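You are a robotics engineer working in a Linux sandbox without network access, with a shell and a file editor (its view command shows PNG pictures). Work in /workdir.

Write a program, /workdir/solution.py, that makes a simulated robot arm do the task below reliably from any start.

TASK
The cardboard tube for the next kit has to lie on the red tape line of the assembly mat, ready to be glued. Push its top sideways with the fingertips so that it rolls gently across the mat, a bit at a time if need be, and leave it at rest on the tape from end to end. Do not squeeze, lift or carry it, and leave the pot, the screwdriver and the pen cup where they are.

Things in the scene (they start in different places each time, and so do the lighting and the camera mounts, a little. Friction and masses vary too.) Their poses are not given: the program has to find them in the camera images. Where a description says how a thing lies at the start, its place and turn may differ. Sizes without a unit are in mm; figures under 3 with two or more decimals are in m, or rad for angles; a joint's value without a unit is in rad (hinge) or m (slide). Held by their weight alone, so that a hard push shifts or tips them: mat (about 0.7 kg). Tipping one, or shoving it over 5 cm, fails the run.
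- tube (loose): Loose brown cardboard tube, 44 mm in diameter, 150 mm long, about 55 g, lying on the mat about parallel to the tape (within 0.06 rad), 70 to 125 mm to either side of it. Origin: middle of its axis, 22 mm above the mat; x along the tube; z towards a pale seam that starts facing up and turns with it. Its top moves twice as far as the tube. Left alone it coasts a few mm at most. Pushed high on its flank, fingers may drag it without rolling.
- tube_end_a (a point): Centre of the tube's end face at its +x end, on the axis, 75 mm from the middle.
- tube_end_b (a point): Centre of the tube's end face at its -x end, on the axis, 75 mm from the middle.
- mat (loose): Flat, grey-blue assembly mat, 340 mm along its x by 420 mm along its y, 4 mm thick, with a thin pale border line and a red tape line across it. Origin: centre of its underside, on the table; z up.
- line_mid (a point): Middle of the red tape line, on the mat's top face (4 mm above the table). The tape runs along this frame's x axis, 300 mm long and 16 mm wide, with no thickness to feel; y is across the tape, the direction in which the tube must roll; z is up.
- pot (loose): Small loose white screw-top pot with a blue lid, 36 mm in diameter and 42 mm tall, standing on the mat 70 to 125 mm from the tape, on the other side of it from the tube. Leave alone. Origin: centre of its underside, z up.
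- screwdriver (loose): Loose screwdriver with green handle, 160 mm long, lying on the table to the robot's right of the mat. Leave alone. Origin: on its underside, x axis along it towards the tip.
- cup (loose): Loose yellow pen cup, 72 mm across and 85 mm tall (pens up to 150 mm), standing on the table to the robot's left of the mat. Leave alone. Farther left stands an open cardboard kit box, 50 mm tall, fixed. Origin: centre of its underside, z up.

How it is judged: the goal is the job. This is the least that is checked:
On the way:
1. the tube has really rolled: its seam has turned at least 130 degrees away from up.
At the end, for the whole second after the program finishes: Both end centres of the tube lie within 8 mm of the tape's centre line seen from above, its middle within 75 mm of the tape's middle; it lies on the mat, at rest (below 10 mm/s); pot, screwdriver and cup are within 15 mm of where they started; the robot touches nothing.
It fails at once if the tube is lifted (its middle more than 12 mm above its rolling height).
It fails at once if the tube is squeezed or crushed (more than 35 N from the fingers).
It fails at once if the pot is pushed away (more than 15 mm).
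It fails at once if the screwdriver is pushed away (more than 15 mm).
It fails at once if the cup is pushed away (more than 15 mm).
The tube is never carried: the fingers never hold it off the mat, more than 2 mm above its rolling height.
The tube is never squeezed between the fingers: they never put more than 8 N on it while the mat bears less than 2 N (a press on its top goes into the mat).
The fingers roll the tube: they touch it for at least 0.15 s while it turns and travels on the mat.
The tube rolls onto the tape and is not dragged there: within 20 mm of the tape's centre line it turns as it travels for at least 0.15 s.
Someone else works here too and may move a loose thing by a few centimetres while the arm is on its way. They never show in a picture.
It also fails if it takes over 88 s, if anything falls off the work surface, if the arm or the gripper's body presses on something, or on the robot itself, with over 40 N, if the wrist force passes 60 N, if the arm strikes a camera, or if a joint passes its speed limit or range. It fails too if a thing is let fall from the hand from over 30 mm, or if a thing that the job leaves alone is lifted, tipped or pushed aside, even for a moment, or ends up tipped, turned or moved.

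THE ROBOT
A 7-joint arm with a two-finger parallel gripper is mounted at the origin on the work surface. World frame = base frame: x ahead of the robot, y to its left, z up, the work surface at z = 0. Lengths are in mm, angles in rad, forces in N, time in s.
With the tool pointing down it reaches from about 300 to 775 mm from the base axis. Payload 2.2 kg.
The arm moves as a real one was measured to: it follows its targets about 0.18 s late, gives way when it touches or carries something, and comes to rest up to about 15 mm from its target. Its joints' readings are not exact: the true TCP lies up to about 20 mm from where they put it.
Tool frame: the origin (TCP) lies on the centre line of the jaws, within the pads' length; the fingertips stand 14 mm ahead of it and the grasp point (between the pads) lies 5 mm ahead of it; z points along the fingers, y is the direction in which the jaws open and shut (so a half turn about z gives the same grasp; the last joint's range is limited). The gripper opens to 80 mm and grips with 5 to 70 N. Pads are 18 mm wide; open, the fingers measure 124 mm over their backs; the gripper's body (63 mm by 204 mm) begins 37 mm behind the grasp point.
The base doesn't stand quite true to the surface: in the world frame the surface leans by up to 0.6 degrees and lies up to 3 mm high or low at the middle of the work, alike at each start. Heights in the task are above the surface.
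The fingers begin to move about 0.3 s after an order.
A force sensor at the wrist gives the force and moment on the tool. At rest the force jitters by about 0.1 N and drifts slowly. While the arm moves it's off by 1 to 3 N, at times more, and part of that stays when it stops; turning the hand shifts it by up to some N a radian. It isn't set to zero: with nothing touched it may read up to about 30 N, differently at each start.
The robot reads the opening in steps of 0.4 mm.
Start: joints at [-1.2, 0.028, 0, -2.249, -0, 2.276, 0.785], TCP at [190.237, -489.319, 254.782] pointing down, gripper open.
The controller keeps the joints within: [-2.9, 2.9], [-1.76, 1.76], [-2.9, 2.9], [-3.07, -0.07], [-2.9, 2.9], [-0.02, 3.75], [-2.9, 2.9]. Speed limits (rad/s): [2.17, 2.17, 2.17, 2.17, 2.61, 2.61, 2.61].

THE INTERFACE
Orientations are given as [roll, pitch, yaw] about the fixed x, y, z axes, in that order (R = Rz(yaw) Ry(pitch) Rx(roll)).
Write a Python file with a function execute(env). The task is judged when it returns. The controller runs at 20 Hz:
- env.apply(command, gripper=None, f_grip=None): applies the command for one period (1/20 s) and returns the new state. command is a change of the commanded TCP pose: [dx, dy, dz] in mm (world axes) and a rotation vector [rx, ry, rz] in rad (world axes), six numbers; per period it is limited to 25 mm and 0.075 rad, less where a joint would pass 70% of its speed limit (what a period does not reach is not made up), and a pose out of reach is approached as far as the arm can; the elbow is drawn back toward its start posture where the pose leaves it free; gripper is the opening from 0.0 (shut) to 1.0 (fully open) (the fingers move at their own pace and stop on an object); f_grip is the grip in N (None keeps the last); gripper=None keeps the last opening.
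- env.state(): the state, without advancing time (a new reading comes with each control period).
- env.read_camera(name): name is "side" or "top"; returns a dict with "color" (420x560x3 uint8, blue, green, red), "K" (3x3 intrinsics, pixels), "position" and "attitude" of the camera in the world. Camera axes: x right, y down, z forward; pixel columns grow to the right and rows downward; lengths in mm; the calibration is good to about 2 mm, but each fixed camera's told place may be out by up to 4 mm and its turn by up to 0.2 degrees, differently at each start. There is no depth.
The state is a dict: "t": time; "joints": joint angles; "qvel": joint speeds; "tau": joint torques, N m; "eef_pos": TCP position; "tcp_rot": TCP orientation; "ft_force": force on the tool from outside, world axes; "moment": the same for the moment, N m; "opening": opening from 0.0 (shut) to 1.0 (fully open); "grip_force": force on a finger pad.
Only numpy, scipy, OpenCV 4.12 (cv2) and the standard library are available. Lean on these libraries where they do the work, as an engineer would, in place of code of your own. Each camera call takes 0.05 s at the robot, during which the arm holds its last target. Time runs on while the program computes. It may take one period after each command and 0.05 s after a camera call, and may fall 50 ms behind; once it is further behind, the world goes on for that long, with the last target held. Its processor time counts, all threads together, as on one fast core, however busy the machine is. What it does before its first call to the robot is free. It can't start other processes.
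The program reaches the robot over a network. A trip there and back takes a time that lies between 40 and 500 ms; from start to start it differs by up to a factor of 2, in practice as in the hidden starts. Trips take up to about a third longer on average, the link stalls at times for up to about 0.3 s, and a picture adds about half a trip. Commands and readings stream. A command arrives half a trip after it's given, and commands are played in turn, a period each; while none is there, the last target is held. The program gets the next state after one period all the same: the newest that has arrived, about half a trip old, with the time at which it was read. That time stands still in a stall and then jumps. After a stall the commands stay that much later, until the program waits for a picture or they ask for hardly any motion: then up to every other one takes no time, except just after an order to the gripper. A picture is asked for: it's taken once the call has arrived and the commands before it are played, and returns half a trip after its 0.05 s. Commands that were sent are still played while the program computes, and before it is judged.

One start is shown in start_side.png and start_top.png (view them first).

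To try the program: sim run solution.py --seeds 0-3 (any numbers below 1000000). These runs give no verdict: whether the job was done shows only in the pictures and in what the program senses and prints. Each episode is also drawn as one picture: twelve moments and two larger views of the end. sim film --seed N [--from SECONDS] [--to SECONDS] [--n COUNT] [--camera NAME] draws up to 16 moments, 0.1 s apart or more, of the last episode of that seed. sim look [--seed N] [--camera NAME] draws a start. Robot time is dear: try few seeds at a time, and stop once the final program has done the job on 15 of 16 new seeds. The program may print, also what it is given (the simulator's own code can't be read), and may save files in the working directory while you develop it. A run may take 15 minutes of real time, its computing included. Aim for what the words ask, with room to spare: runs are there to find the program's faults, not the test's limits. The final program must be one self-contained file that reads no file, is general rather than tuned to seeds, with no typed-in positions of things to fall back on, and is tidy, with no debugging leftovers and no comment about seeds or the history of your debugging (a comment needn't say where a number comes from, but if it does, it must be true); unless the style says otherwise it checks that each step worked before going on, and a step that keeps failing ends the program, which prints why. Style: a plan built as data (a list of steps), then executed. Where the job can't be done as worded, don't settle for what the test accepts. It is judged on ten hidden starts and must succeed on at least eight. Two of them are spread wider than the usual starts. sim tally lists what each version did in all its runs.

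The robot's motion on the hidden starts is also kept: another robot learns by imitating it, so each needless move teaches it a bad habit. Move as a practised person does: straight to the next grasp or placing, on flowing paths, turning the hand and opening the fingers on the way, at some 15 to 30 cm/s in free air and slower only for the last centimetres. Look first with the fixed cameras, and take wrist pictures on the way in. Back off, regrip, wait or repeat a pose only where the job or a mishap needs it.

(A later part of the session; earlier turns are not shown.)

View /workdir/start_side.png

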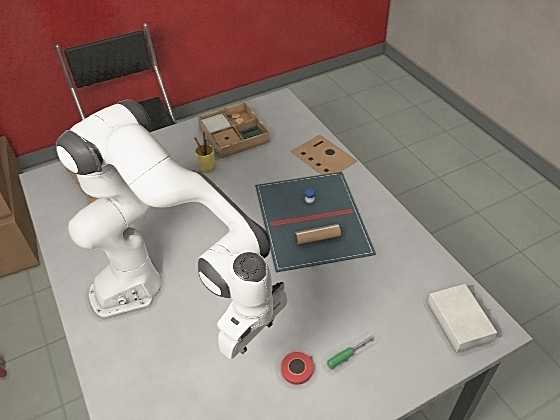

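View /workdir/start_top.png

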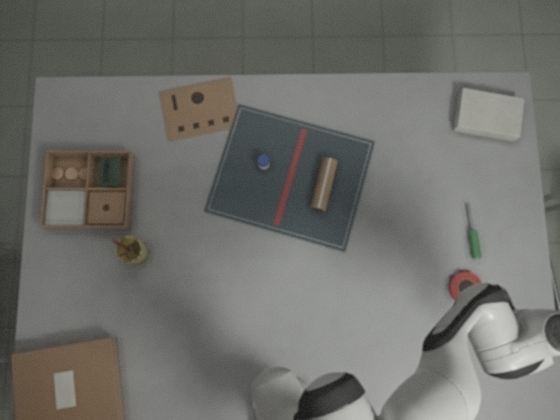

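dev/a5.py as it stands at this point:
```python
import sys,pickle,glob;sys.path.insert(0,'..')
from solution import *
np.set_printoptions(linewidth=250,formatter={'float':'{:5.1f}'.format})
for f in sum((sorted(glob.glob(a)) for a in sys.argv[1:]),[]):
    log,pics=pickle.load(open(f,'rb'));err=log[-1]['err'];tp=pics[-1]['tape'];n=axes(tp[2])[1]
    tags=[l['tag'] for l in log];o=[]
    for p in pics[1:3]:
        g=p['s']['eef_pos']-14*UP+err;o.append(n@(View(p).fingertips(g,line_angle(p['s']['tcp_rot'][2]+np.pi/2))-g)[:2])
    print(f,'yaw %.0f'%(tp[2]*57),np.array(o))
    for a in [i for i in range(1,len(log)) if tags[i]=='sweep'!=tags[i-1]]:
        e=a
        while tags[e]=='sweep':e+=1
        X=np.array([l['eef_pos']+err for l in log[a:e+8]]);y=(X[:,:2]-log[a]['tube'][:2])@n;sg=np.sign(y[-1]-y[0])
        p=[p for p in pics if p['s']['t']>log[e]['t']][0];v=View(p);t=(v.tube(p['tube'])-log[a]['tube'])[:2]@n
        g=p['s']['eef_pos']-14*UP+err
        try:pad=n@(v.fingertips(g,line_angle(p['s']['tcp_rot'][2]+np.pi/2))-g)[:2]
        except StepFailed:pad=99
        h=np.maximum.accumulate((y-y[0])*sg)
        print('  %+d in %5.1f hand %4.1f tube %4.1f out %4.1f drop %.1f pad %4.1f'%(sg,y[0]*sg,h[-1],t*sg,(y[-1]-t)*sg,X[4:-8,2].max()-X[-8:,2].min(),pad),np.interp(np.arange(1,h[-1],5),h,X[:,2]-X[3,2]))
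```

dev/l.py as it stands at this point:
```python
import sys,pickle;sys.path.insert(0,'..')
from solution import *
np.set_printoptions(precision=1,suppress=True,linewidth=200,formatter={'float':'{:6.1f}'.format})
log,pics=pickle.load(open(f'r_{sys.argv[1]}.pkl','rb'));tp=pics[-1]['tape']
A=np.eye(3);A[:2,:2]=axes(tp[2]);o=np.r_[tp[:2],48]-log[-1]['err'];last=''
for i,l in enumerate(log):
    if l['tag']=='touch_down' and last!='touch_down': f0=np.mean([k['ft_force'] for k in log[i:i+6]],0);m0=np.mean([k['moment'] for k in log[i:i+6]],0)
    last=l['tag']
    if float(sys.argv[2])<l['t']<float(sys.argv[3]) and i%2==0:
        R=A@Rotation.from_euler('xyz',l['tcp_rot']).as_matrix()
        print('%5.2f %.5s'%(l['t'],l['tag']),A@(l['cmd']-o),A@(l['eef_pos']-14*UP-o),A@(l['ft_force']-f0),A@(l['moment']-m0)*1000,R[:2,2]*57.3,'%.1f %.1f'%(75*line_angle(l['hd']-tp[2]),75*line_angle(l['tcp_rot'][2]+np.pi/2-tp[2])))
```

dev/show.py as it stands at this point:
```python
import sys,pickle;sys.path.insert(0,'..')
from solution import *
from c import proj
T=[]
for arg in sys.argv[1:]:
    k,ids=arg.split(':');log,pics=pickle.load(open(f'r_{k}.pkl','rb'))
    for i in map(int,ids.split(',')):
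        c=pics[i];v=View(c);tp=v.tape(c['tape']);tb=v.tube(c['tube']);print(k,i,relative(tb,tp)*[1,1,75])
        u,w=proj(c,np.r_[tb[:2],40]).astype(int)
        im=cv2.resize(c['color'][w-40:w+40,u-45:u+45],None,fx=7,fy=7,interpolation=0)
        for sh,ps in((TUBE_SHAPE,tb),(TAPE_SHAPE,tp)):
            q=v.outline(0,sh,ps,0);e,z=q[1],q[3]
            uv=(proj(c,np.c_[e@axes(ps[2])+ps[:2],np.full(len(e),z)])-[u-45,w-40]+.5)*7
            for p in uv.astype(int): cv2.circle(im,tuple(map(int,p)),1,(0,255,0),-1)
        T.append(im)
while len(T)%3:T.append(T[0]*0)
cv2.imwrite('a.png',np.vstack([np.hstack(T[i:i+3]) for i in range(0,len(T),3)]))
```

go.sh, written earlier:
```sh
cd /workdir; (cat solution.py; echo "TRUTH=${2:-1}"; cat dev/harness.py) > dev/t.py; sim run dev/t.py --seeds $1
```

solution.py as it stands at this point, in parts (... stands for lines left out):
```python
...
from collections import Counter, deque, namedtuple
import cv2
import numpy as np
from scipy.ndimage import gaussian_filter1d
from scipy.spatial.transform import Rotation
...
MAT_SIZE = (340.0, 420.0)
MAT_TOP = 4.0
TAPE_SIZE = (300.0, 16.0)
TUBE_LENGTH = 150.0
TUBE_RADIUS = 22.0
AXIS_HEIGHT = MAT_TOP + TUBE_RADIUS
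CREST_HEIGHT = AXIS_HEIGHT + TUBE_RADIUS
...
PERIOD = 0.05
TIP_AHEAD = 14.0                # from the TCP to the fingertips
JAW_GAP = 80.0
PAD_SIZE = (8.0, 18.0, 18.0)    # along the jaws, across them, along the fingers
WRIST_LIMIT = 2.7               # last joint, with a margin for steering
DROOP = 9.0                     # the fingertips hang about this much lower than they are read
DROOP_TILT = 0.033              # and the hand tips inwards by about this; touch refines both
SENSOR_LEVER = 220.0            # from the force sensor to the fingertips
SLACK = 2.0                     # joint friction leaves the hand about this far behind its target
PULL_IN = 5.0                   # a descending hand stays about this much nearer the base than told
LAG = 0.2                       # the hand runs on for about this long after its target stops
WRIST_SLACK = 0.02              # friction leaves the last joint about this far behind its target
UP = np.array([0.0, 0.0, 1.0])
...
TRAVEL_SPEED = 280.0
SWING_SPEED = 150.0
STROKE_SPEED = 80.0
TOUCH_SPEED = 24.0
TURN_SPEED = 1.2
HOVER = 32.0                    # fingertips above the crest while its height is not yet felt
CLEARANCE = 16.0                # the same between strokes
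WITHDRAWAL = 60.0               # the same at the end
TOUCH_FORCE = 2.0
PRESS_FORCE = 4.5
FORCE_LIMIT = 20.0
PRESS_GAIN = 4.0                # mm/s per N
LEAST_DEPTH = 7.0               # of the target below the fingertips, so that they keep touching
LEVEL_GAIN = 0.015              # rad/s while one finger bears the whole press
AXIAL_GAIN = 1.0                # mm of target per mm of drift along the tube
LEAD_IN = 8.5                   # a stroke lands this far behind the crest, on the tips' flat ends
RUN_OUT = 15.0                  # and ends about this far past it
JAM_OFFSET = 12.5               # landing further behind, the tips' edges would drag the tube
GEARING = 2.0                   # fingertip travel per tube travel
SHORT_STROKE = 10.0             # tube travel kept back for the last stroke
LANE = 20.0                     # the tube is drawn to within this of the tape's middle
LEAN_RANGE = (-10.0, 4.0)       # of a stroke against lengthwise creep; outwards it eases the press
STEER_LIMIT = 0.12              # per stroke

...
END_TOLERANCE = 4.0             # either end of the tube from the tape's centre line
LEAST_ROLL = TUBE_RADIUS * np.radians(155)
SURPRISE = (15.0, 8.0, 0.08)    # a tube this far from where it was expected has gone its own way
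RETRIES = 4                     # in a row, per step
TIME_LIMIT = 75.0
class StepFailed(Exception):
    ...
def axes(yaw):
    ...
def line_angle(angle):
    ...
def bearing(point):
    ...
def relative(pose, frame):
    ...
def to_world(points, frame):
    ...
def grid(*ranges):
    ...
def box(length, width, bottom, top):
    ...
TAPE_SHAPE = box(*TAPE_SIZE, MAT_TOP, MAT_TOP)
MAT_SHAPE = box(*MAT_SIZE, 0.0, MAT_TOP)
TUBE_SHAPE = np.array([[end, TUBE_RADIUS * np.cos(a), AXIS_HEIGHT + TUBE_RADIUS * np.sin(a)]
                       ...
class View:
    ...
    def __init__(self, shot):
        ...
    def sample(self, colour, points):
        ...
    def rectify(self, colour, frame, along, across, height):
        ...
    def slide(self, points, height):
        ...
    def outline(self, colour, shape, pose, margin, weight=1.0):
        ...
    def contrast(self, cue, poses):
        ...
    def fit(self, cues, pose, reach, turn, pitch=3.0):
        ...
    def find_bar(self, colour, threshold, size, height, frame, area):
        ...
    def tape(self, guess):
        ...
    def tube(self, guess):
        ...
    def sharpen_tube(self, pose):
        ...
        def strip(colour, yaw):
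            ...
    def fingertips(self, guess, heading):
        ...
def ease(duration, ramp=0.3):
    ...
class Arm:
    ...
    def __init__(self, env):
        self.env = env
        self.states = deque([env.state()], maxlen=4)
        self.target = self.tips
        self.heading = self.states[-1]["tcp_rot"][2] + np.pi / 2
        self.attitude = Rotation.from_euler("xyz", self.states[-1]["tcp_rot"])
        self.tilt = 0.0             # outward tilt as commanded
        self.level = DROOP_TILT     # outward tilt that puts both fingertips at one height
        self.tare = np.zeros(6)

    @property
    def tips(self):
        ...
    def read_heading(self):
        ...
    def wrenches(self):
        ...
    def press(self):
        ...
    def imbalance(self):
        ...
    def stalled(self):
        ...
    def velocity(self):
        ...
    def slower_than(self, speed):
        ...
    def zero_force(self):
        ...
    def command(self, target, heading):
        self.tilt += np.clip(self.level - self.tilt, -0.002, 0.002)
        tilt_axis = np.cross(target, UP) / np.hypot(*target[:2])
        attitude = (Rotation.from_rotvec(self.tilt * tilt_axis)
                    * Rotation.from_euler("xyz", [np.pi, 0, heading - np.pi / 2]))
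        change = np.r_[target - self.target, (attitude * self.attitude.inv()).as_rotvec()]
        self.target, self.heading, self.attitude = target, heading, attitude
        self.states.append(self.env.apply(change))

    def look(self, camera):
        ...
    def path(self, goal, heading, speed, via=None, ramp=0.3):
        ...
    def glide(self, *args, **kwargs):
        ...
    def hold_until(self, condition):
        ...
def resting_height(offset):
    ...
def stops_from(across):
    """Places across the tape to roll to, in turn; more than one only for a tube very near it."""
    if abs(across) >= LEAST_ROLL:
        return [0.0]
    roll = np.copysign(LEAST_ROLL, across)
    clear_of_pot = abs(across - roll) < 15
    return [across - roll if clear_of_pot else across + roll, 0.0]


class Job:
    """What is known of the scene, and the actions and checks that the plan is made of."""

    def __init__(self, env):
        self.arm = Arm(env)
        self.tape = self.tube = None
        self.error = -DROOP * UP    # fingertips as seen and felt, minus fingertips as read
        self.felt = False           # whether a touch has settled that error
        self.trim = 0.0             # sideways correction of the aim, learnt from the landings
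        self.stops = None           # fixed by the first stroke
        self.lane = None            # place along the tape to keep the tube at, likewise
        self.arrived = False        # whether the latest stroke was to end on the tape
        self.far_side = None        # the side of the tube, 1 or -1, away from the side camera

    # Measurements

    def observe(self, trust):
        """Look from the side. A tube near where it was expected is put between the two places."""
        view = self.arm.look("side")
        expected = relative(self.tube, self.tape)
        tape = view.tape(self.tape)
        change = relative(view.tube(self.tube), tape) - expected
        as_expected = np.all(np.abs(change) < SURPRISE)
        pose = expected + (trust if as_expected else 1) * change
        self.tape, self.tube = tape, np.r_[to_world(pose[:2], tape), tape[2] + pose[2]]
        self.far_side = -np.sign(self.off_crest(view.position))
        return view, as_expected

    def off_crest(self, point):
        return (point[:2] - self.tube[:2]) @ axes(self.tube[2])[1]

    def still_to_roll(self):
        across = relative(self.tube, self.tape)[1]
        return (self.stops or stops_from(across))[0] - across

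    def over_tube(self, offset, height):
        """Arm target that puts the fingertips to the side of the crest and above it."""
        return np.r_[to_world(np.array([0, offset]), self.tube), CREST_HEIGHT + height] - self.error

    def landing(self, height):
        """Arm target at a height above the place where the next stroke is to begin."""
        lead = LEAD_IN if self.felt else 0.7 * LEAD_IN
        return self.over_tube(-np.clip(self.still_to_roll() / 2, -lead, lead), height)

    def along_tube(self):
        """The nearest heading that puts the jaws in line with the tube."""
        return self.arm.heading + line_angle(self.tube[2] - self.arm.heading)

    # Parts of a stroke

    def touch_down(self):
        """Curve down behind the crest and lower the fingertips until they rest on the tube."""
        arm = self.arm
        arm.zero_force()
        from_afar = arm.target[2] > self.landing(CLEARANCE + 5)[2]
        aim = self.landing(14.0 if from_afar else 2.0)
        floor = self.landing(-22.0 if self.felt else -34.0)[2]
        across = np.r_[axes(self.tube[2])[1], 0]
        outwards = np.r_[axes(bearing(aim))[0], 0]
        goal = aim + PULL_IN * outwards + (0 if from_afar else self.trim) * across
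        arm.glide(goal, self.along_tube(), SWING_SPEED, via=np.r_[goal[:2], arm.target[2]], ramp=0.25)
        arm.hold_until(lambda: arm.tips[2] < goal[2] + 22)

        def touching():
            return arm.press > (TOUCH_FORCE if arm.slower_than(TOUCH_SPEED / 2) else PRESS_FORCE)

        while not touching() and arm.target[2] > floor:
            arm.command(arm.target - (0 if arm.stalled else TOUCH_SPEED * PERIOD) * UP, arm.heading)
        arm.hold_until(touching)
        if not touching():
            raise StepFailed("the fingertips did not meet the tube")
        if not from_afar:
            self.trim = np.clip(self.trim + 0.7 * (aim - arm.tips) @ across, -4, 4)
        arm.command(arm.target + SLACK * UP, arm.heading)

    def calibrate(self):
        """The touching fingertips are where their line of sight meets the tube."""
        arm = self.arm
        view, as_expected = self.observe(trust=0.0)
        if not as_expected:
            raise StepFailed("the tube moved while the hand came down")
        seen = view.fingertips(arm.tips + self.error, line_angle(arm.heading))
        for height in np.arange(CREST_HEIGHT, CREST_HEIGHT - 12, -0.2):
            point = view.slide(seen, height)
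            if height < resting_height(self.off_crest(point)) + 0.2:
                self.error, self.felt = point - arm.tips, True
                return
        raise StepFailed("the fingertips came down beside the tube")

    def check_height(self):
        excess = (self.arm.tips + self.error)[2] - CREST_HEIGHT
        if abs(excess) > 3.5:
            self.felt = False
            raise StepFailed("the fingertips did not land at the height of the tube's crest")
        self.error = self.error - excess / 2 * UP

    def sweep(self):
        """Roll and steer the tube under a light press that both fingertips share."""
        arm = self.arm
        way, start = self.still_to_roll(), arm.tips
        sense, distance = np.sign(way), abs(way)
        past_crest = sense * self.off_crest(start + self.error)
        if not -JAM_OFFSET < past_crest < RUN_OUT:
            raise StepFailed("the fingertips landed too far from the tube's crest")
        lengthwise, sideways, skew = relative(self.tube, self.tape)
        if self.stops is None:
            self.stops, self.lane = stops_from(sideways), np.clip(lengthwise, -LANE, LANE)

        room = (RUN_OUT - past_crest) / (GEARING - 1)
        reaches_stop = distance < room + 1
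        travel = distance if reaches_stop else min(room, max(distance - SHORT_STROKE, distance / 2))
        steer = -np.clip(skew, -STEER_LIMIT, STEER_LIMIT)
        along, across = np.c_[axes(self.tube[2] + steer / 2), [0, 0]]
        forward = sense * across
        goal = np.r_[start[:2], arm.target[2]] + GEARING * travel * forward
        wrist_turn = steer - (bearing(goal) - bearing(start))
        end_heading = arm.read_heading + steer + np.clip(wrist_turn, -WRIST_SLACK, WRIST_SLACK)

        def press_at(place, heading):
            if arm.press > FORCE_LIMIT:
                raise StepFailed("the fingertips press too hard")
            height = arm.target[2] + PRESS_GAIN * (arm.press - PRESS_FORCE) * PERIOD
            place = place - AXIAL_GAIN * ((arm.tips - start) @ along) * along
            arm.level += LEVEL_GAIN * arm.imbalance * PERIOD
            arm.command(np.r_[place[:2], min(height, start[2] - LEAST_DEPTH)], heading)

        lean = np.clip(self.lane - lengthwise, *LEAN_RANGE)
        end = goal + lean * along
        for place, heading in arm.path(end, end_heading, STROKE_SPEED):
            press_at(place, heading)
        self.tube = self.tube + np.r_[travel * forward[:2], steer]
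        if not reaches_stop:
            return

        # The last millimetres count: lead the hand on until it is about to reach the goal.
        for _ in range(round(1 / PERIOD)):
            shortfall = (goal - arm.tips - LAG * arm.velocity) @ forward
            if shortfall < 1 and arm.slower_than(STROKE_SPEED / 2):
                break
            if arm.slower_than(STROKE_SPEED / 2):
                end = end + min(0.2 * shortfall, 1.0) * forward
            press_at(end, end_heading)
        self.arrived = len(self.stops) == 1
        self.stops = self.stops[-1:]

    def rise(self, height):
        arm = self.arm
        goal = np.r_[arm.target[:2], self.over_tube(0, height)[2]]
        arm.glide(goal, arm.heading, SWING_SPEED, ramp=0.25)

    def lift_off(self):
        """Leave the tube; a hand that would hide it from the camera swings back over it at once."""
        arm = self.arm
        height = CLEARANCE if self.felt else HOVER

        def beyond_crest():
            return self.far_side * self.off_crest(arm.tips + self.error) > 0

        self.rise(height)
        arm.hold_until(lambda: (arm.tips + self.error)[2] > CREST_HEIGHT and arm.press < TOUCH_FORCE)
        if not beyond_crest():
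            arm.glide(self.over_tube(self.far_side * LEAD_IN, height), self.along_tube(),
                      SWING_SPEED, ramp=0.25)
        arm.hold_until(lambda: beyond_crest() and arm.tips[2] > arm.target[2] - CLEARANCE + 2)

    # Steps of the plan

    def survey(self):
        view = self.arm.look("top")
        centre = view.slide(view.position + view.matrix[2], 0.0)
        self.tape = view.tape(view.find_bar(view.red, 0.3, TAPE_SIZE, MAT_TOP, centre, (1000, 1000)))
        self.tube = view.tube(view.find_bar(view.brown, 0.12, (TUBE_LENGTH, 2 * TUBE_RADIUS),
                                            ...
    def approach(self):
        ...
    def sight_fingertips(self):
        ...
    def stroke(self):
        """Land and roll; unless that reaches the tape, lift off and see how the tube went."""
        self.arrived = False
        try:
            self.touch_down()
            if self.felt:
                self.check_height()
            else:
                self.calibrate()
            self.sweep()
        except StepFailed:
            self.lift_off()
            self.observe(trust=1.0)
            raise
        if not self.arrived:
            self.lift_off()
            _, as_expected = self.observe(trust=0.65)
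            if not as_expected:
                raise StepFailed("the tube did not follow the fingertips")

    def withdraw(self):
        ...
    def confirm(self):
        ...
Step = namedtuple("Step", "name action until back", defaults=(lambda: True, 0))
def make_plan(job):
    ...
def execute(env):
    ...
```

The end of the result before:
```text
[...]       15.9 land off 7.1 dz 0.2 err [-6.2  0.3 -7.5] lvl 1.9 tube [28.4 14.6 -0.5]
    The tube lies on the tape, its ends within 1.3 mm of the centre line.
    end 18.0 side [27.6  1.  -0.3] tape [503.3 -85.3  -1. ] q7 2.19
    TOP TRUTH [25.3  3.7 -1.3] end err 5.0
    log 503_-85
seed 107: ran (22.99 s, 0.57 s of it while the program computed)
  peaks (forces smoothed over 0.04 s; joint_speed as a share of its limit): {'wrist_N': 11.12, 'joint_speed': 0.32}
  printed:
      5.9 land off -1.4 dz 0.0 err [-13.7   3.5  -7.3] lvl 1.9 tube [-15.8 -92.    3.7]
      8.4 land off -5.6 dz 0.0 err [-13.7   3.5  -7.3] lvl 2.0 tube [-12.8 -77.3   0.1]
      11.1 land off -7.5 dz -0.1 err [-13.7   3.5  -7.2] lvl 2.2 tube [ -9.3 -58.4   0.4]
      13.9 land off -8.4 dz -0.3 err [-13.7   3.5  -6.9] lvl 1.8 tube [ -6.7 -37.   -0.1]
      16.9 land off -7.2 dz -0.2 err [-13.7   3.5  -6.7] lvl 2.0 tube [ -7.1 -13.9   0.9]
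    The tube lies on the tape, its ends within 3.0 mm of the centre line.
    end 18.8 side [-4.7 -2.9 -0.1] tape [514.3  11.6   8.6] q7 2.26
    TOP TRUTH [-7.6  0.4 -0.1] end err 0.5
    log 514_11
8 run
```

```bash
cd /workdir/dev; python3 a5.py 'r_*.pkl'; python3 l.py 514_-2 9.4 11.5 | cut -c1-108; python3 show.py 514_-2:1,2,3 550_-80:1,2,3
```

View /workdir/dev/a.png

```text
r_503_-85.pkl yaw -1 [  3.2   1.4]
  -1 in  -2.0 hand 32.7 tube 17.6 out 13.1 drop 0.8 pad  1.9 [  0.0   0.0   0.0   0.0   0.0  -0.0  -0.4]
  -1 in  -8.8 hand 46.4 tube 23.0 out 14.6 drop 1.1 pad  4.4 [  0.1   0.1   0.2   0.2   0.3   0.3   0.3   0.3  -0.1  -0.7]
  -1 in  -8.5 hand 45.9 tube 21.3 out 16.1 drop 1.3 pad  2.7 [  0.1   0.2   0.3   0.3   0.3   0.3   0.2   0.0  -0.3]
  -1 in  -7.1 hand 27.6 tube 13.0 out  7.5 drop 0.1 pad -0.5 [  0.0   0.2   0.2   0.2   0.1   0.1]
r_509_-81.pkl yaw 13 [ -0.3   1.6]
  -1 in  -6.2 hand 39.4 tube 21.5 out 11.8 drop 0.4 pad -3.1 [  0.1   0.3   0.5   0.6   0.6   0.6   0.7   0.5]
  -1 in  -8.0 hand 43.4 tube 22.9 out 12.6 drop 1.1 pad  0.0 [  0.1   0.3   0.4   0.5   0.6   0.6   0.7   0.5  -0.1]
  -1 in  -6.6 hand 40.1 tube 18.6 out 14.8 drop 1.0 pad  1.1 [ -0.0  -0.0   0.0   0.0   0.0   0.1  -0.1  -0.4]
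  -1 in  -4.8 hand 21.2 tube  9.8 out  6.6 drop 0.1 pad -4.6 [  0.1   0.2   0.2   0.2   0.5]
r_514_-2.pkl yaw -13 [ -0.9   0.3]
  -1 in  -6.7 hand 40.3 tube 14.2 out 19.4 drop 4.7 pad  2.0 [  0.0   0.1   0.1   0.0  -0.1   0.0  -0.4  -1.1]
  -1 in  -8.2 hand 43.7 tube 12.7 out 22.7 drop 7.3 pad -2.1 [  0.0  -0.0  -0.1  -0.1  -0.2  -0.5  -1.1  -2.1  -4.1]
  -1 in  -8.2 hand 43.2 tube 19.3 out 15.7 drop 2.5 pad -0.8 [  0.0  -0.0  -0.1  -0.1  -0.2  -0.2  -0.5  -0.9  -1.7]
  -1 in  -7.1 hand 41.6 tube 12.3 out 22.1 drop 6.3 pad -1.6 [  0.0  -0.1  -0.2  -0.2  -0.3  -0.5  -1.0  -1.8  -4.8]
  -1 in  -8.4 hand 44.0 tube 18.6 out 17.0 drop 2.4 pad  1.6 [  0.0  -0.0  -0.1  -0.1  -0.1  -0.1  -0.4  -0.8  -1.4]
  -1 in  -7.8 hand 44.1 tube 13.0 out 23.2 drop 6.2 pad -2.2 [  0.1   0.0  -0.1  -0.1  -0.2  -0.2  -0.6  -1.2  -2.4]
  -1 in  -4.9 hand 18.0 tube  9.4 out  3.6 drop 0.3 pad -4.7 [  0.0  -0.1  -0.2  -0.2]
r_514_11.pkl yaw 9 [ -7.3  -0.9]
  +1 in  -1.4 hand 34.1 tube 13.1 out 18.6 drop 2.0 pad -1.8 [ -0.0  -0.0  -0.0  -0.1  -0.4  -0.8  -1.4]
  +1 in  -5.7 hand 42.5 tube 17.9 out 18.0 drop 1.6 pad -7.3 [ -0.0   0.0  -0.0  -0.1  -0.2  -0.3  -0.4  -0.8  -1.4]
  +1 in  -7.6 hand 44.4 tube 21.4 out 15.4 drop 0.9 pad -7.3 [  0.0   0.0   0.0   0.1   0.1   0.1  -0.0  -0.2  -0.5]
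  +1 in  -8.5 hand 45.3 tube 22.1 out 14.7 drop 0.7 pad -4.6 [  0.0   0.1   0.2   0.3   0.3   0.3   0.3   0.2  -0.1]
  +1 in  -7.3 hand 26.0 tube 11.2 out  7.5 drop 0.1 pad -9.0 [ -0.0   0.0   0.1   0.3   0.3]
r_539_87.pkl yaw 0 [  4.3   0.9]
  +1 in -11.7 hand 55.6 tube 28.2 out 15.1 drop 1.6 pad -1.4 [ -0.0   0.1   0.3   0.4   0.5   0.5   0.5   0.4   0.4   0.2  -0.2]
  +1 in  -6.4 hand 45.5 tube 20.5 out 17.9 drop 2.3 pad -0.4 [ -0.0   0.0   0.0   0.1   0.0  -0.1  -0.3  -0.7  -1.4]
  +1 in  -8.1 hand 43.6 tube 24.1 out 11.5 drop 1.1 pad -1.5 [  0.0   0.1   0.2   0.3   0.3   0.3   0.1  -0.1  -0.5]
  +1 in  -8.8 hand 47.5 tube 21.7 out 17.0 drop 1.7 pad -1.4 [  0.1   0.2   0.2   0.3   0.4   0.4   0.2  -0.1  -0.4  -1.1]
  +1 in  -9.3 hand 35.4 tube 17.6 out  8.6 drop 0.2 pad -6.3 [  0.0   0.3   0.4   0.4   0.4   0.4   0.4]
r_550_-80.pkl yaw -15 [  1.2   0.3]
  -1 in  -6.0 hand 40.5 tube 16.6 out 17.9 drop 3.7 pad -0.4 [ -0.0  -0.1  -0.2  -0.3  -0.4  -0.2  -0.5  -1.1]
  -1 in  -8.2 hand 45.4 tube 16.7 out 20.5 drop 5.7 pad -2.2 [  0.0   0.0  -0.1  -0.1  -0.1  -0.3  -0.7  -1.3  -2.5]
  -1 in  -6.9 hand 42.7 tube 14.8 out 21.0 drop 5.9 pad -0.5 [ -0.0  -0.0  -0.2  -0.2  -0.5  -0.9  -1.4  -2.3  -3.7]
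  -1 in  -7.5 hand 44.1 tube 13.7 out 22.8 drop 6.4 pad -1.0 [  0.0   0.0  -0.0  -0.2  -0.3  -0.8  -1.3  -1.8  -3.0]
  -1 in  -8.6 hand 41.2 tube 20.5 out 12.1 drop 1.4 pad  0.7 [ -0.0   0.0  -0.1  -0.1  -0.2  -0.2  -0.3  -0.7  -1.4]
  -1 in  -7.6 hand 18.3 tube  6.4 out  4.3 drop 0.4 pad -6.9 [ -0.0  -0.3  -0.3  -0.4]
r_553_1.pkl yaw -7 [  6.2  -0.7]
  +1 in  -7.8 hand 46.9 tube 15.2 out 23.9 drop 6.0 pad  0.5 [  0.1   0.1   0.2   0.2   0.1  -0.0  -0.2  -0.5  -1.0  -2.0]
  +1 in  -7.0 hand 46.1 tube 15.4 out 22.9 drop 5.7 pad -3.9 [  0.0   0.0   0.0   0.0  -0.1  -0.3  -0.7  -1.4  -2.5  -5.2]
  +1 in  -8.2 hand 47.1 tube 19.4 out 19.5 drop 2.9 pad -0.4 [  0.0   0.0   0.1   0.1   0.0  -0.1  -0.2  -0.6  -1.3  -2.4]
  +1 in  -8.5 hand 47.1 tube 22.3 out 16.4 drop 1.8 pad -2.5 [  0.0   0.1   0.2   0.2   0.2   0.1  -0.1  -0.2  -0.7  -1.5]
  +1 in  -8.6 hand 46.4 tube 22.8 out 15.0 drop 1.4 pad -3.7 [  0.0   0.1   0.2   0.2   0.3   0.2   0.1  -0.1  -0.4  -1.1]
  +1 in  -7.0 hand 27.4 tube 13.1 out  7.2 drop 0.2 pad -4.5 [  0.1   0.1   0.3   0.4   0.3   0.2]
r_581_-14.pkl yaw 4 [ -9.1  -1.0]
  +1 in   3.6 hand 23.8 tube 11.6 out 15.5 drop 0.9 pad -7.8 [ -0.0  -0.2  -0.3  -0.4  -0.7]
  +1 in  -6.2 hand 42.6 tube 19.1 out 16.7 drop 1.1 pad -7.3 [  0.0  -0.0  -0.2  -0.1  -0.1  -0.1  -0.3  -0.6  -0.9]
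  +1 in  -7.9 hand 45.7 tube 21.6 out 16.0 drop 0.9 pad -8.0 [ -0.1   0.1   0.1   0.2   0.2   0.3   0.4   0.3  -0.0]
  +1 in  -8.8 hand 46.6 tube 24.9 out 12.9 drop 0.3 pad -8.8 [ -0.1   0.0   0.4   0.6   0.6   0.7   0.7   0.7   0.6   0.4]
  +1 in  -8.7 hand 46.3 tube 23.6 out 14.0 drop 0.4 pad -8.7 [ -0.1   0.1   0.4   0.7   0.8   0.9   0.9   0.9   0.8   0.6]
  +1 in  -7.9 hand 28.3 tube 17.2 out  3.3 drop 0.0 pad -11.7 [ -0.0   0.1   0.5   0.8   1.0   1.1]
 9.41 touch [   0.1   99.3  -10.5] [  -5.8   96.5    0.1] [  -0.2    0.3    1.7] [  29.8  -58.4    1.2] [   
 9.53 touch [   0.1   99.3   -9.7] [  -5.2   97.0   -0.0] [  -0.9   -0.2    3.6] [  15.6  -24.6   -6.8] [   
 9.61 sweep [  -0.1   98.7  -10.1] [  -5.0   97.3   -0.2] [  -1.5   -0.2    4.7] [   3.8    8.6   -6.7] [   
 9.73 sweep [  -0.9   95.0  -10.2] [  -4.8   97.7   -0.1] [  -0.6   -0.2    3.9] [   6.1   23.5   24.2] [   
 9.83 sweep [  -2.0   88.2  -10.5] [  -4.7   97.6   -0.1] [  -0.8    0.2    4.1] [  52.8  136.2   16.7] [   
 9.93 sweep [  -3.3   80.7  -10.7] [  -4.2   96.7   -0.1] [  -1.0   -0.3    4.7] [  68.3  212.9    5.3] [   
10.03 sweep [  -5.3   73.3  -10.7] [  -3.1   94.1   -0.1] [  -1.9   -0.2    5.2] [  65.8  376.9    5.6] [   
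10.12 sweep [  -7.8   65.8  -10.4] [  -1.6   90.5   -0.2] [  -2.3   -0.3    9.3] [  71.1  573.3   -5.0] [   
10.23 sweep [ -10.8   58.4   -8.7] [   0.1   84.9   -0.3] [  -2.0    0.8   10.8] [ 127.3  738.6    2.2] [   
10.33 sweep [ -12.4   52.9   -7.0] [   0.2   78.5   -0.2] [  -0.4    0.3    8.4] [  94.9  357.5    5.6] [   
10.43 sweep [ -12.5   51.0   -7.0] [  -0.1   70.3   -0.8] [   1.1   -0.4    6.4] [  -6.1   44.4  -28.6] [   
10.53 lift_ [ -12.3   50.9   -6.9] [  -0.9   61.9   -2.0] [   0.7   -0.6    5.3] [-131.5  -91.7  -14.0] [   
10.63 lift_ [ -12.3   50.9   -2.9] [  -2.9   55.9   -4.4] [   0.8   -0.1    1.3] [ -83.0  -65.6   -3.6] [   
10.73 lift_ [ -12.3   50.9    7.1] [  -6.0   53.7   -6.7] [  -0.2   -0.5    0.6] [ -28.6  -22.6   -4.4] [   
10.83 lift_ [ -12.3   50.9   14.4] [  -7.1   53.4   -7.5] [  -0.1    0.3   -0.4] [  28.3   -5.9   -0.6] [   
10.92 lift_ [ -12.3   50.9   15.7] [  -6.4   53.6   -5.9] [  -0.0    0.1   -0.8] [  43.6    6.7    6.2] [   
11.03 lift_ [ -12.3   50.9   15.7] [  -4.2   54.2    0.5] [  -0.4   -0.1    0.4] [  13.7  -27.5    3.9] [   
11.12 lift_ [ -11.9   52.3   15.7] [  -3.2   54.3    6.3] [   0.7   -0.0   -0.3] [  28.6  -12.1    5.6] [   
11.23 lift_ [  -9.4   59.8   15.7] [  -3.2   54.1   10.7] [   0.5    0.4    0.2] [  37.8   -6.3    4.8] [   
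11.33 lift_ [  -6.0   70.2   15.7] [  -3.5   54.1   11.9] [   0.0   -0.4    0.1] [   1.1   11.1    3.1] [   
11.43 lift_ [  -4.6   74.3   15.7] [  -4.0   55.3   11.9] [  -0.2   -0.0   -0.1] [ -36.9  -29.6   -2.0] [   
514_-2 1 [ -6.49389544 104.44896755  -0.21      ]
514_-2 2 [ -3.89668477 105.35492391  -0.357     ]
514_-2 3 [-3.55667121 91.62793463 -0.409     ]
550_-80 1 [24.08610113 98.78417036  3.56781691]
550_-80 2 [24.41141591 99.4284486   4.32061691]
550_-80 3 [24.61434222 82.82318652  0.151     ]
```

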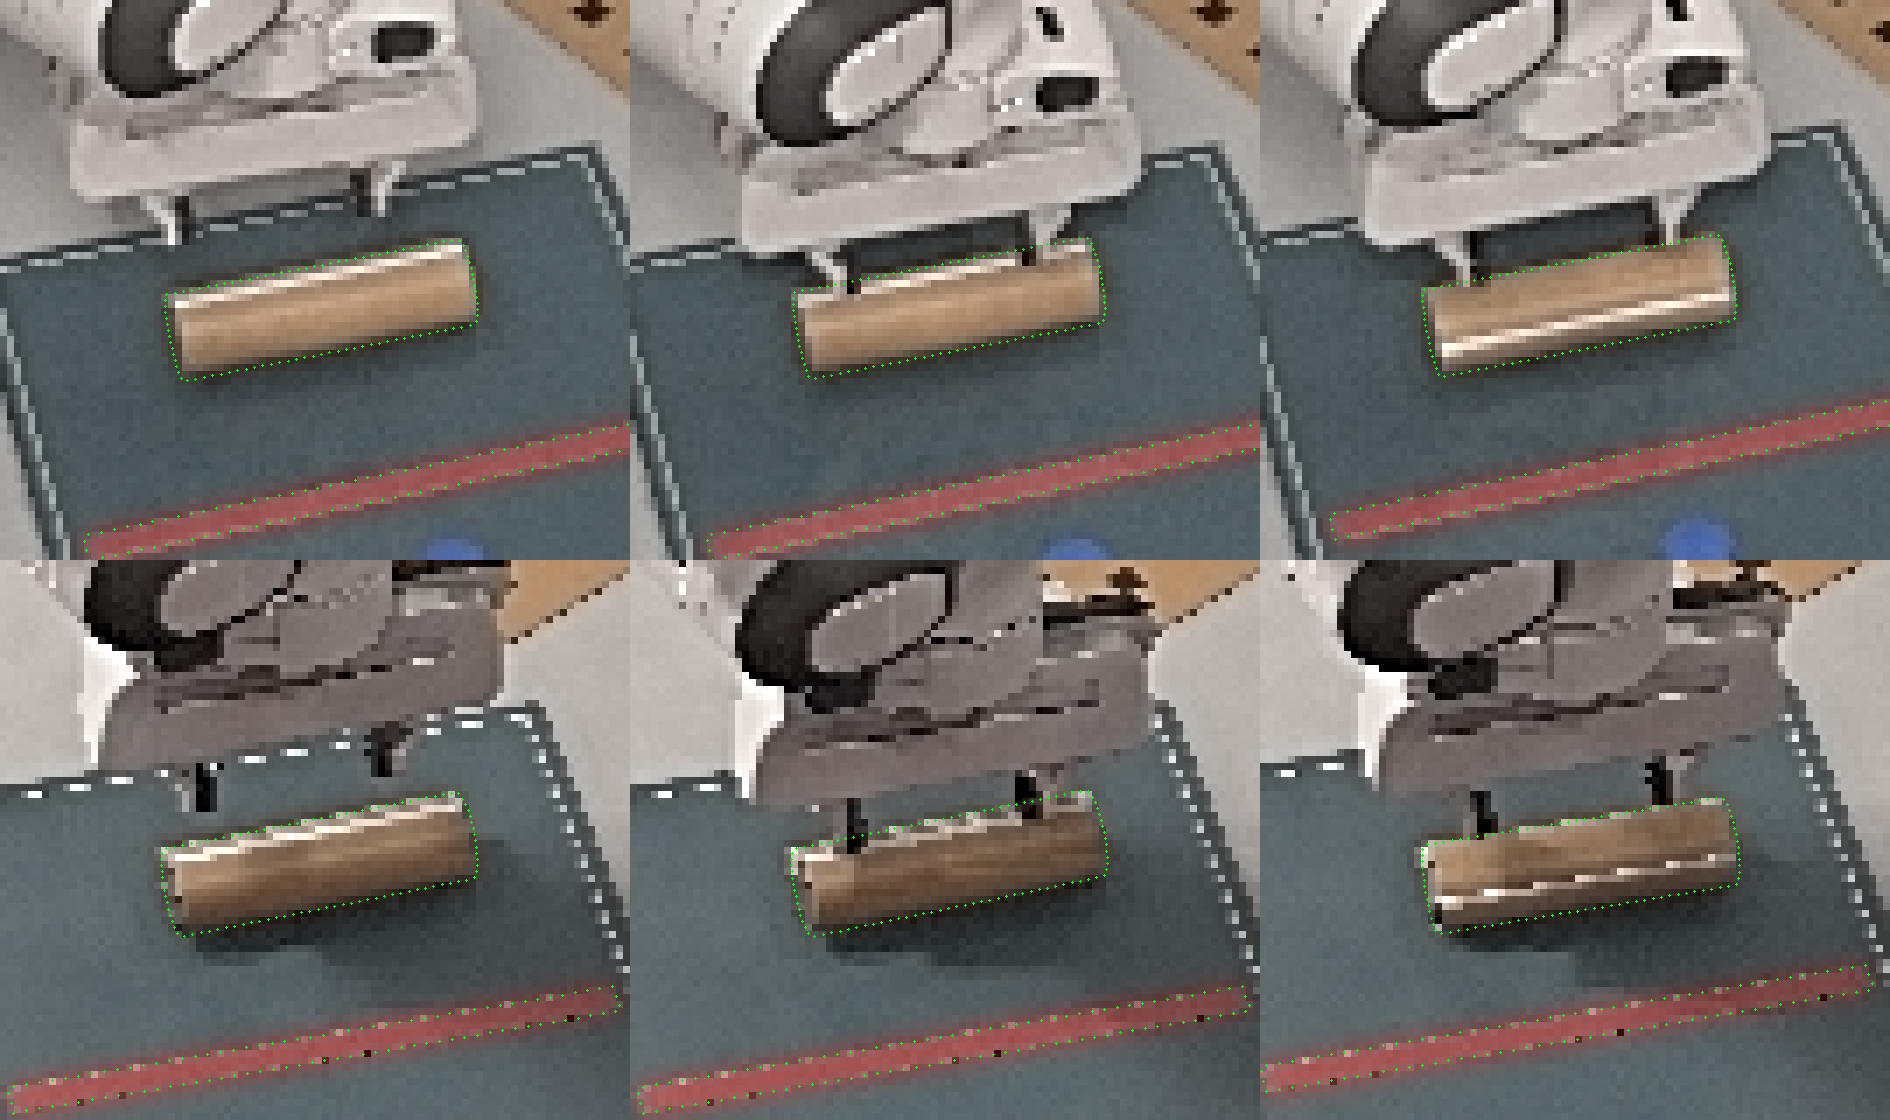

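```bash
cd /workdir; python3 - <<'E'
s=open('solution.py').read()
def rep(a,b):
    global s
    assert s.count(a)==1,a
    s=s.replace(a,b)
rep("RUN_OUT = 15.0                  # and ends about this far past it\n","""RUN_OUT = 12.0                  # and at first ends this far past it
RUN_OUT_RANGE = (7.0, 15.0)
END_DIP = 1.0                   # of the fingertips as a stroke ends; much lower, the tube skids back
""")
rep("< past_crest < RUN_OUT:","< past_crest < self.run_out:")
rep("(RUN_OUT - past_crest)","(self.run_out - past_crest)")
rep("        self.stops = None  ","        self.run_out = RUN_OUT      # adapted to how far the fingertips dip as the strokes end\n        self.stops = None  ")
rep("        self.tare = np.zeros(6)\n","        self.tare = np.zeros(6)\n        self.lowest = np.inf        # the fingertips' lowest height since this was last reset\n")
rep("        self.states.append(self.env.apply(change))\n","        self.states.append(self.env.apply(change))\n        self.lowest = min(self.lowest, self.tips[2])\n")
rep("            self.sweep()\n","            self.arm.lowest = landed = self.arm.tips[2]\n            self.sweep()\n")
rep('''            _, as_expected = self.observe(trust=0.65)
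            if not as_expected:
                raise StepFailed("the tube did not follow the fingertips")
''','''            self.review(dip=landed - self.arm.lowest)
''')
rep('''    # Steps of the plan
''','''    def review(self, dip):
        """Check how a stroke went and fit the next one to it."""
        self.run_out = np.clip(self.run_out + max(2 * (END_DIP - dip), -3), *RUN_OUT_RANGE)
        expected = self.tube
        _, as_expected = self.observe(trust=0.65)
        if not as_expected:
            # Fingertips further back than thought drag the tube too far; further on, they lose it.
            shift = np.clip(0.25 * self.off_crest(expected), -4, 4)
            self.error = self.error + np.r_[shift * axes(self.tube[2])[1], 0]
            raise StepFailed("the tube did not follow the fingertips")

    # Steps of the plan
''')
rep("shortfall < 1 and arm.slower_than(STROKE_SPEED / 2)","shortfall < 1 and arm.slower_than(STROKE_SPEED / 4)")
open('solution.py','w').write(s)
E
mkdir -p dev/old7; mv dev/r_*.pkl dev/old7; bash dev/go.sh 104 | grep -v drawn;  bash dev/go.sh 100 | grep -v drawn; cd dev; python3 a5.py 'r_*.pkl' | cut -c1-62
```

```text
seed 104: ran (31.73 s, 0.77 s of it while the program computed)
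  peaks (forces smoothed over 0.04 s; joint_speed as a share of its limit): {'wrist_N': 11.01, 'joint_speed': 0.27}
  printed:
      6.0 land off 6.4 dz 0.0 err [-16.    3.2  -6.6] lvl 1.9 tube [ -6.4 106.   -0.6]
      9.2 land off 8.3 dz 0.2 err [-16.    3.2  -6.9] lvl 2.0 tube [-2.4 89.3 -0.3]
      12.5 land off 7.7 dz 0.2 err [-16.    3.2  -7. ] lvl 2.2 tube [ 1.  71.4  0. ]
      15.6 land off 7.7 dz 0.1 err [-16.    3.2  -7.2] lvl 2.3 tube [ 3.3 55.6 -1.1]
      18.8 land off 8.0 dz 0.1 err [-16.    3.2  -7.2] lvl 2.1 tube [ 3.5 41.   0. ]
      22.0 land off 8.2 dz 0.0 err [-16.    3.2  -7.3] lvl 2.1 tube [ 4.4 25.1 -0.8]
      25.2 land off 6.6 dz 0.1 err [-16.    3.2  -7.3] lvl 1.8 tube [ 4.9 13.2 -0.7]
    The tube lies on the tape, its ends within 1.6 mm of the centre line.
    end 27.9 side [ 6.5  1.2 -0.4] tape [514.4  -2.7 -12.8] q7 -0.60
    TOP TRUTH [ 7.1  1.8 -1.6] end err 3.4
    log 514_-2
1 run
seed 100: ran (31.55 s, 0.7 s of it while the program computed)
  peaks (forces smoothed over 0.04 s; joint_speed as a share of its limit): {'wrist_N': 9.98, 'joint_speed': 0.36}
  printed:
      5.8 land off 6.0 dz 0.0 err [-12.9   4.5  -8.9] lvl 1.9 tube [24.3 99.8  3.3]
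      9.0 land off 8.5 dz 0.1 err [-12.9   4.5  -9. ] lvl 2.5 tube [26.3 82.6 -0.6]
      12.2 land off 7.3 dz 0.1 err [-12.9   4.5  -9.1] lvl 2.5 tube [28.3 62.4 -0.4]
      15.5 land off 7.4 dz 0.1 err [-12.9   4.5  -9.2] lvl 2.5 tube [29.2 45.3  0.5]
      18.8 land off 7.6 dz 0.2 err [-12.9   4.5  -9.3] lvl 2.6 tube [30.9 28.4  0.1]
      21.8 land off 6.2 dz -0.0 err [-12.9   4.5  -9.3] lvl 2.4 tube [31.4 12.5 -0.4]
    Trying 'check that the tube lies on the tape' again: an end of the tube lies 4.0 mm off the centre line.
      25.8 land off -0.6 dz 0.1 err [-12.9   4.5  -9.4] lvl 2.3 tube [33.6  2.1 -1.9]
    The tube lies on the tape, its ends within 3.3 mm of the centre line.
    end 27.8 side [34.7 -1.8 -1.5] tape [550.7 -79.8 -15.4] q7 2.45
    TOP TRUTH [35.8 -0.1 -2.1] end err 2.2
    log 550_-79
1 run
r_514_-2.pkl yaw -13 [ -0.6   0.7]
  -1 in  -6.7 hand 32.4 tube 15.7 out 10.0 drop 0.6 pad  1.0 [
  -1 in  -8.5 hand 39.8 tube 16.2 out 15.1 drop 2.1 pad -0.3 [
  -1 in  -7.9 hand 33.6 tube 14.1 out 11.6 drop 1.3 pad -1.8 [
  -1 in  -7.9 hand 31.6 tube 12.7 out 11.0 drop 1.0 pad -0.7 [
  -1 in  -8.1 hand 32.7 tube 14.5 out 10.2 drop 0.9 pad -1.0 [
  -1 in  -8.2 hand 25.6 tube 10.9 out  6.4 drop 0.3 pad -1.6 [
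  -1 in  -6.7 hand 28.7 tube 11.6 out 10.4 drop 0.7 pad -4.9 [
r_550_-79.pkl yaw -15 [  1.4   0.2]
  -1 in  -6.0 hand 33.1 tube 16.6 out 10.5 drop 0.7 pad -2.1 [
  -1 in  -8.7 hand 40.8 tube 19.7 out 12.4 drop 1.5 pad -1.6 [
  -1 in  -7.4 hand 35.9 tube 16.3 out 12.3 drop 1.4 pad  0.3 [
  -1 in  -7.5 hand 35.0 tube 15.7 out 11.9 drop 1.3 pad -0.7 [
  -1 in  -7.6 hand 34.1 tube 15.3 out 11.2 drop 1.1 pad -0.7 [
  -1 in  -6.3 hand 22.2 tube 10.0 out  5.9 drop 0.3 pad -5.6 [
  -1 in   0.6 hand  7.2 tube  3.5 out  4.2 drop 0.2 pad -6.8 [
```

```bash
cd /workdir; sed -i 's/^END_DIP = 1.0/END_DIP = 1.3/' solution.py; md5sum solution.py; mkdir -p dev/old8; mv dev/r_*.pkl dev/old8; bash dev/go.sh 200-207 > dev/v1.txt; grep -v -E 'drawn|land off|log ' dev/v1.txt
```

```text
96c02ca6d546e0464a0789070f94dd4e  solution.py
seed 200: ran (27.5 s, 0.72 s of it while the program computed)
  peaks (forces smoothed over 0.04 s; joint_speed as a share of its limit): {'wrist_N': 9.98, 'joint_speed': 0.35}
  printed:
    The tube lies on the tape, its ends within 2.6 mm of the centre line.
    end 23.6 side [18.   1.3 -1.3] tape [612.  -50.3 -11. ] q7 2.43
    TOP TRUTH [18.1  2.4 -2.7] end err 5.2
seed 201: ran (25.28 s, 0.39 s of it while the program computed)
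  peaks (forces smoothed over 0.04 s; joint_speed as a share of its limit): {'wrist_N': 8.07, 'joint_speed': 0.32}
  printed:
    The tube lies on the tape, its ends within 0.2 mm of the centre line.
    end 21.1 side [ 9.8 -0.1  0.1] tape [ 601.3 -109.     3.3] q7 2.08
    TOP TRUTH [ 5.3 -1.2  0.1] end err 1.3
seed 202: ran (23.07 s, 0.51 s of it while the program computed)
  peaks (forces smoothed over 0.04 s; joint_speed as a share of its limit): {'wrist_N': 9.83, 'joint_speed': 0.35}
  printed:
    The tube lies on the tape, its ends within 1.3 mm of the centre line.
    end 18.8 side [-0.3 -0.2  1.1] tape [538.  104.1   6.4] q7 2.45
    TOP TRUTH [-3.4  0.7  1. ] end err 1.7
seed 203: ran (32.27 s, 0.78 s of it while the program computed)
  peaks (forces smoothed over 0.04 s; joint_speed as a share of its limit): {'wrist_N': 9.73, 'joint_speed': 0.35}
  printed:
    The tube lies on the tape, its ends within 2.4 mm of the centre line.
    end 28.1 side [ 3.   1.4 -1. ] tape [628.  -43.   -9.1] q7 2.42
    TOP TRUTH [ 3.6  1.5 -2.1] end err 3.6
seed 204: ran (26.2 s, 0.53 s of it while the program computed)
  peaks (forces smoothed over 0.04 s; joint_speed as a share of its limit): {'wrist_N': 10.72, 'joint_speed': 0.28}
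  printed:
    The tube lies on the tape, its ends within 2.3 mm of the centre line.
    end 22.1 side [-7.3 -1.  -1.3] tape [560.8  94.7  -9.5] q7 -0.47
    TOP TRUTH [-9.5  0.7 -2. ] end err 2.7
seed 205: ran (22.58 s, 0.48 s of it while the program computed)
  peaks (forces smoothed over 0.04 s; joint_speed as a share of its limit): {'wrist_N': 9.9, 'joint_speed': 0.36}
  printed:
    The tube lies on the tape, its ends within 1.9 mm of the centre line.
    end 18.6 side [ 9.   1.4 -0.5] tape [632.3 -44.6 -10.5] q7 2.43
    TOP TRUTH [ 7.4  1.7 -1.6] end err 3.3
seed 206: ran (22.12 s, 0.62 s of it while the program computed)
  peaks (forces smoothed over 0.04 s; joint_speed as a share of its limit): {'wrist_N': 8.2, 'joint_speed': 0.31}
  printed:
    The tube lies on the tape, its ends within 0.9 mm of the centre line.
    end 18.3 side [16.5 -0.7 -0.1] tape [630.  -12.7  -6. ] q7 2.47
    TOP TRUTH [15.7  0.1 -0.4] end err 0.4
seed 207: ran (23.61 s, 0.6 s of it while the program computed)
  peaks (forces smoothed over 0.04 s; joint_speed as a share of its limit): {'wrist_N': 9.48, 'joint_speed': 0.33}
  printed:
    The tube lies on the tape, its ends within 1.2 mm of the centre line.
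    end 19.4 side [20.1  0.9 -0.3] tape [624.2  55.3   3. ] q7 2.42
    TOP TRUTH [15.   0.8 -0.8] end err 1.6
8 run
```

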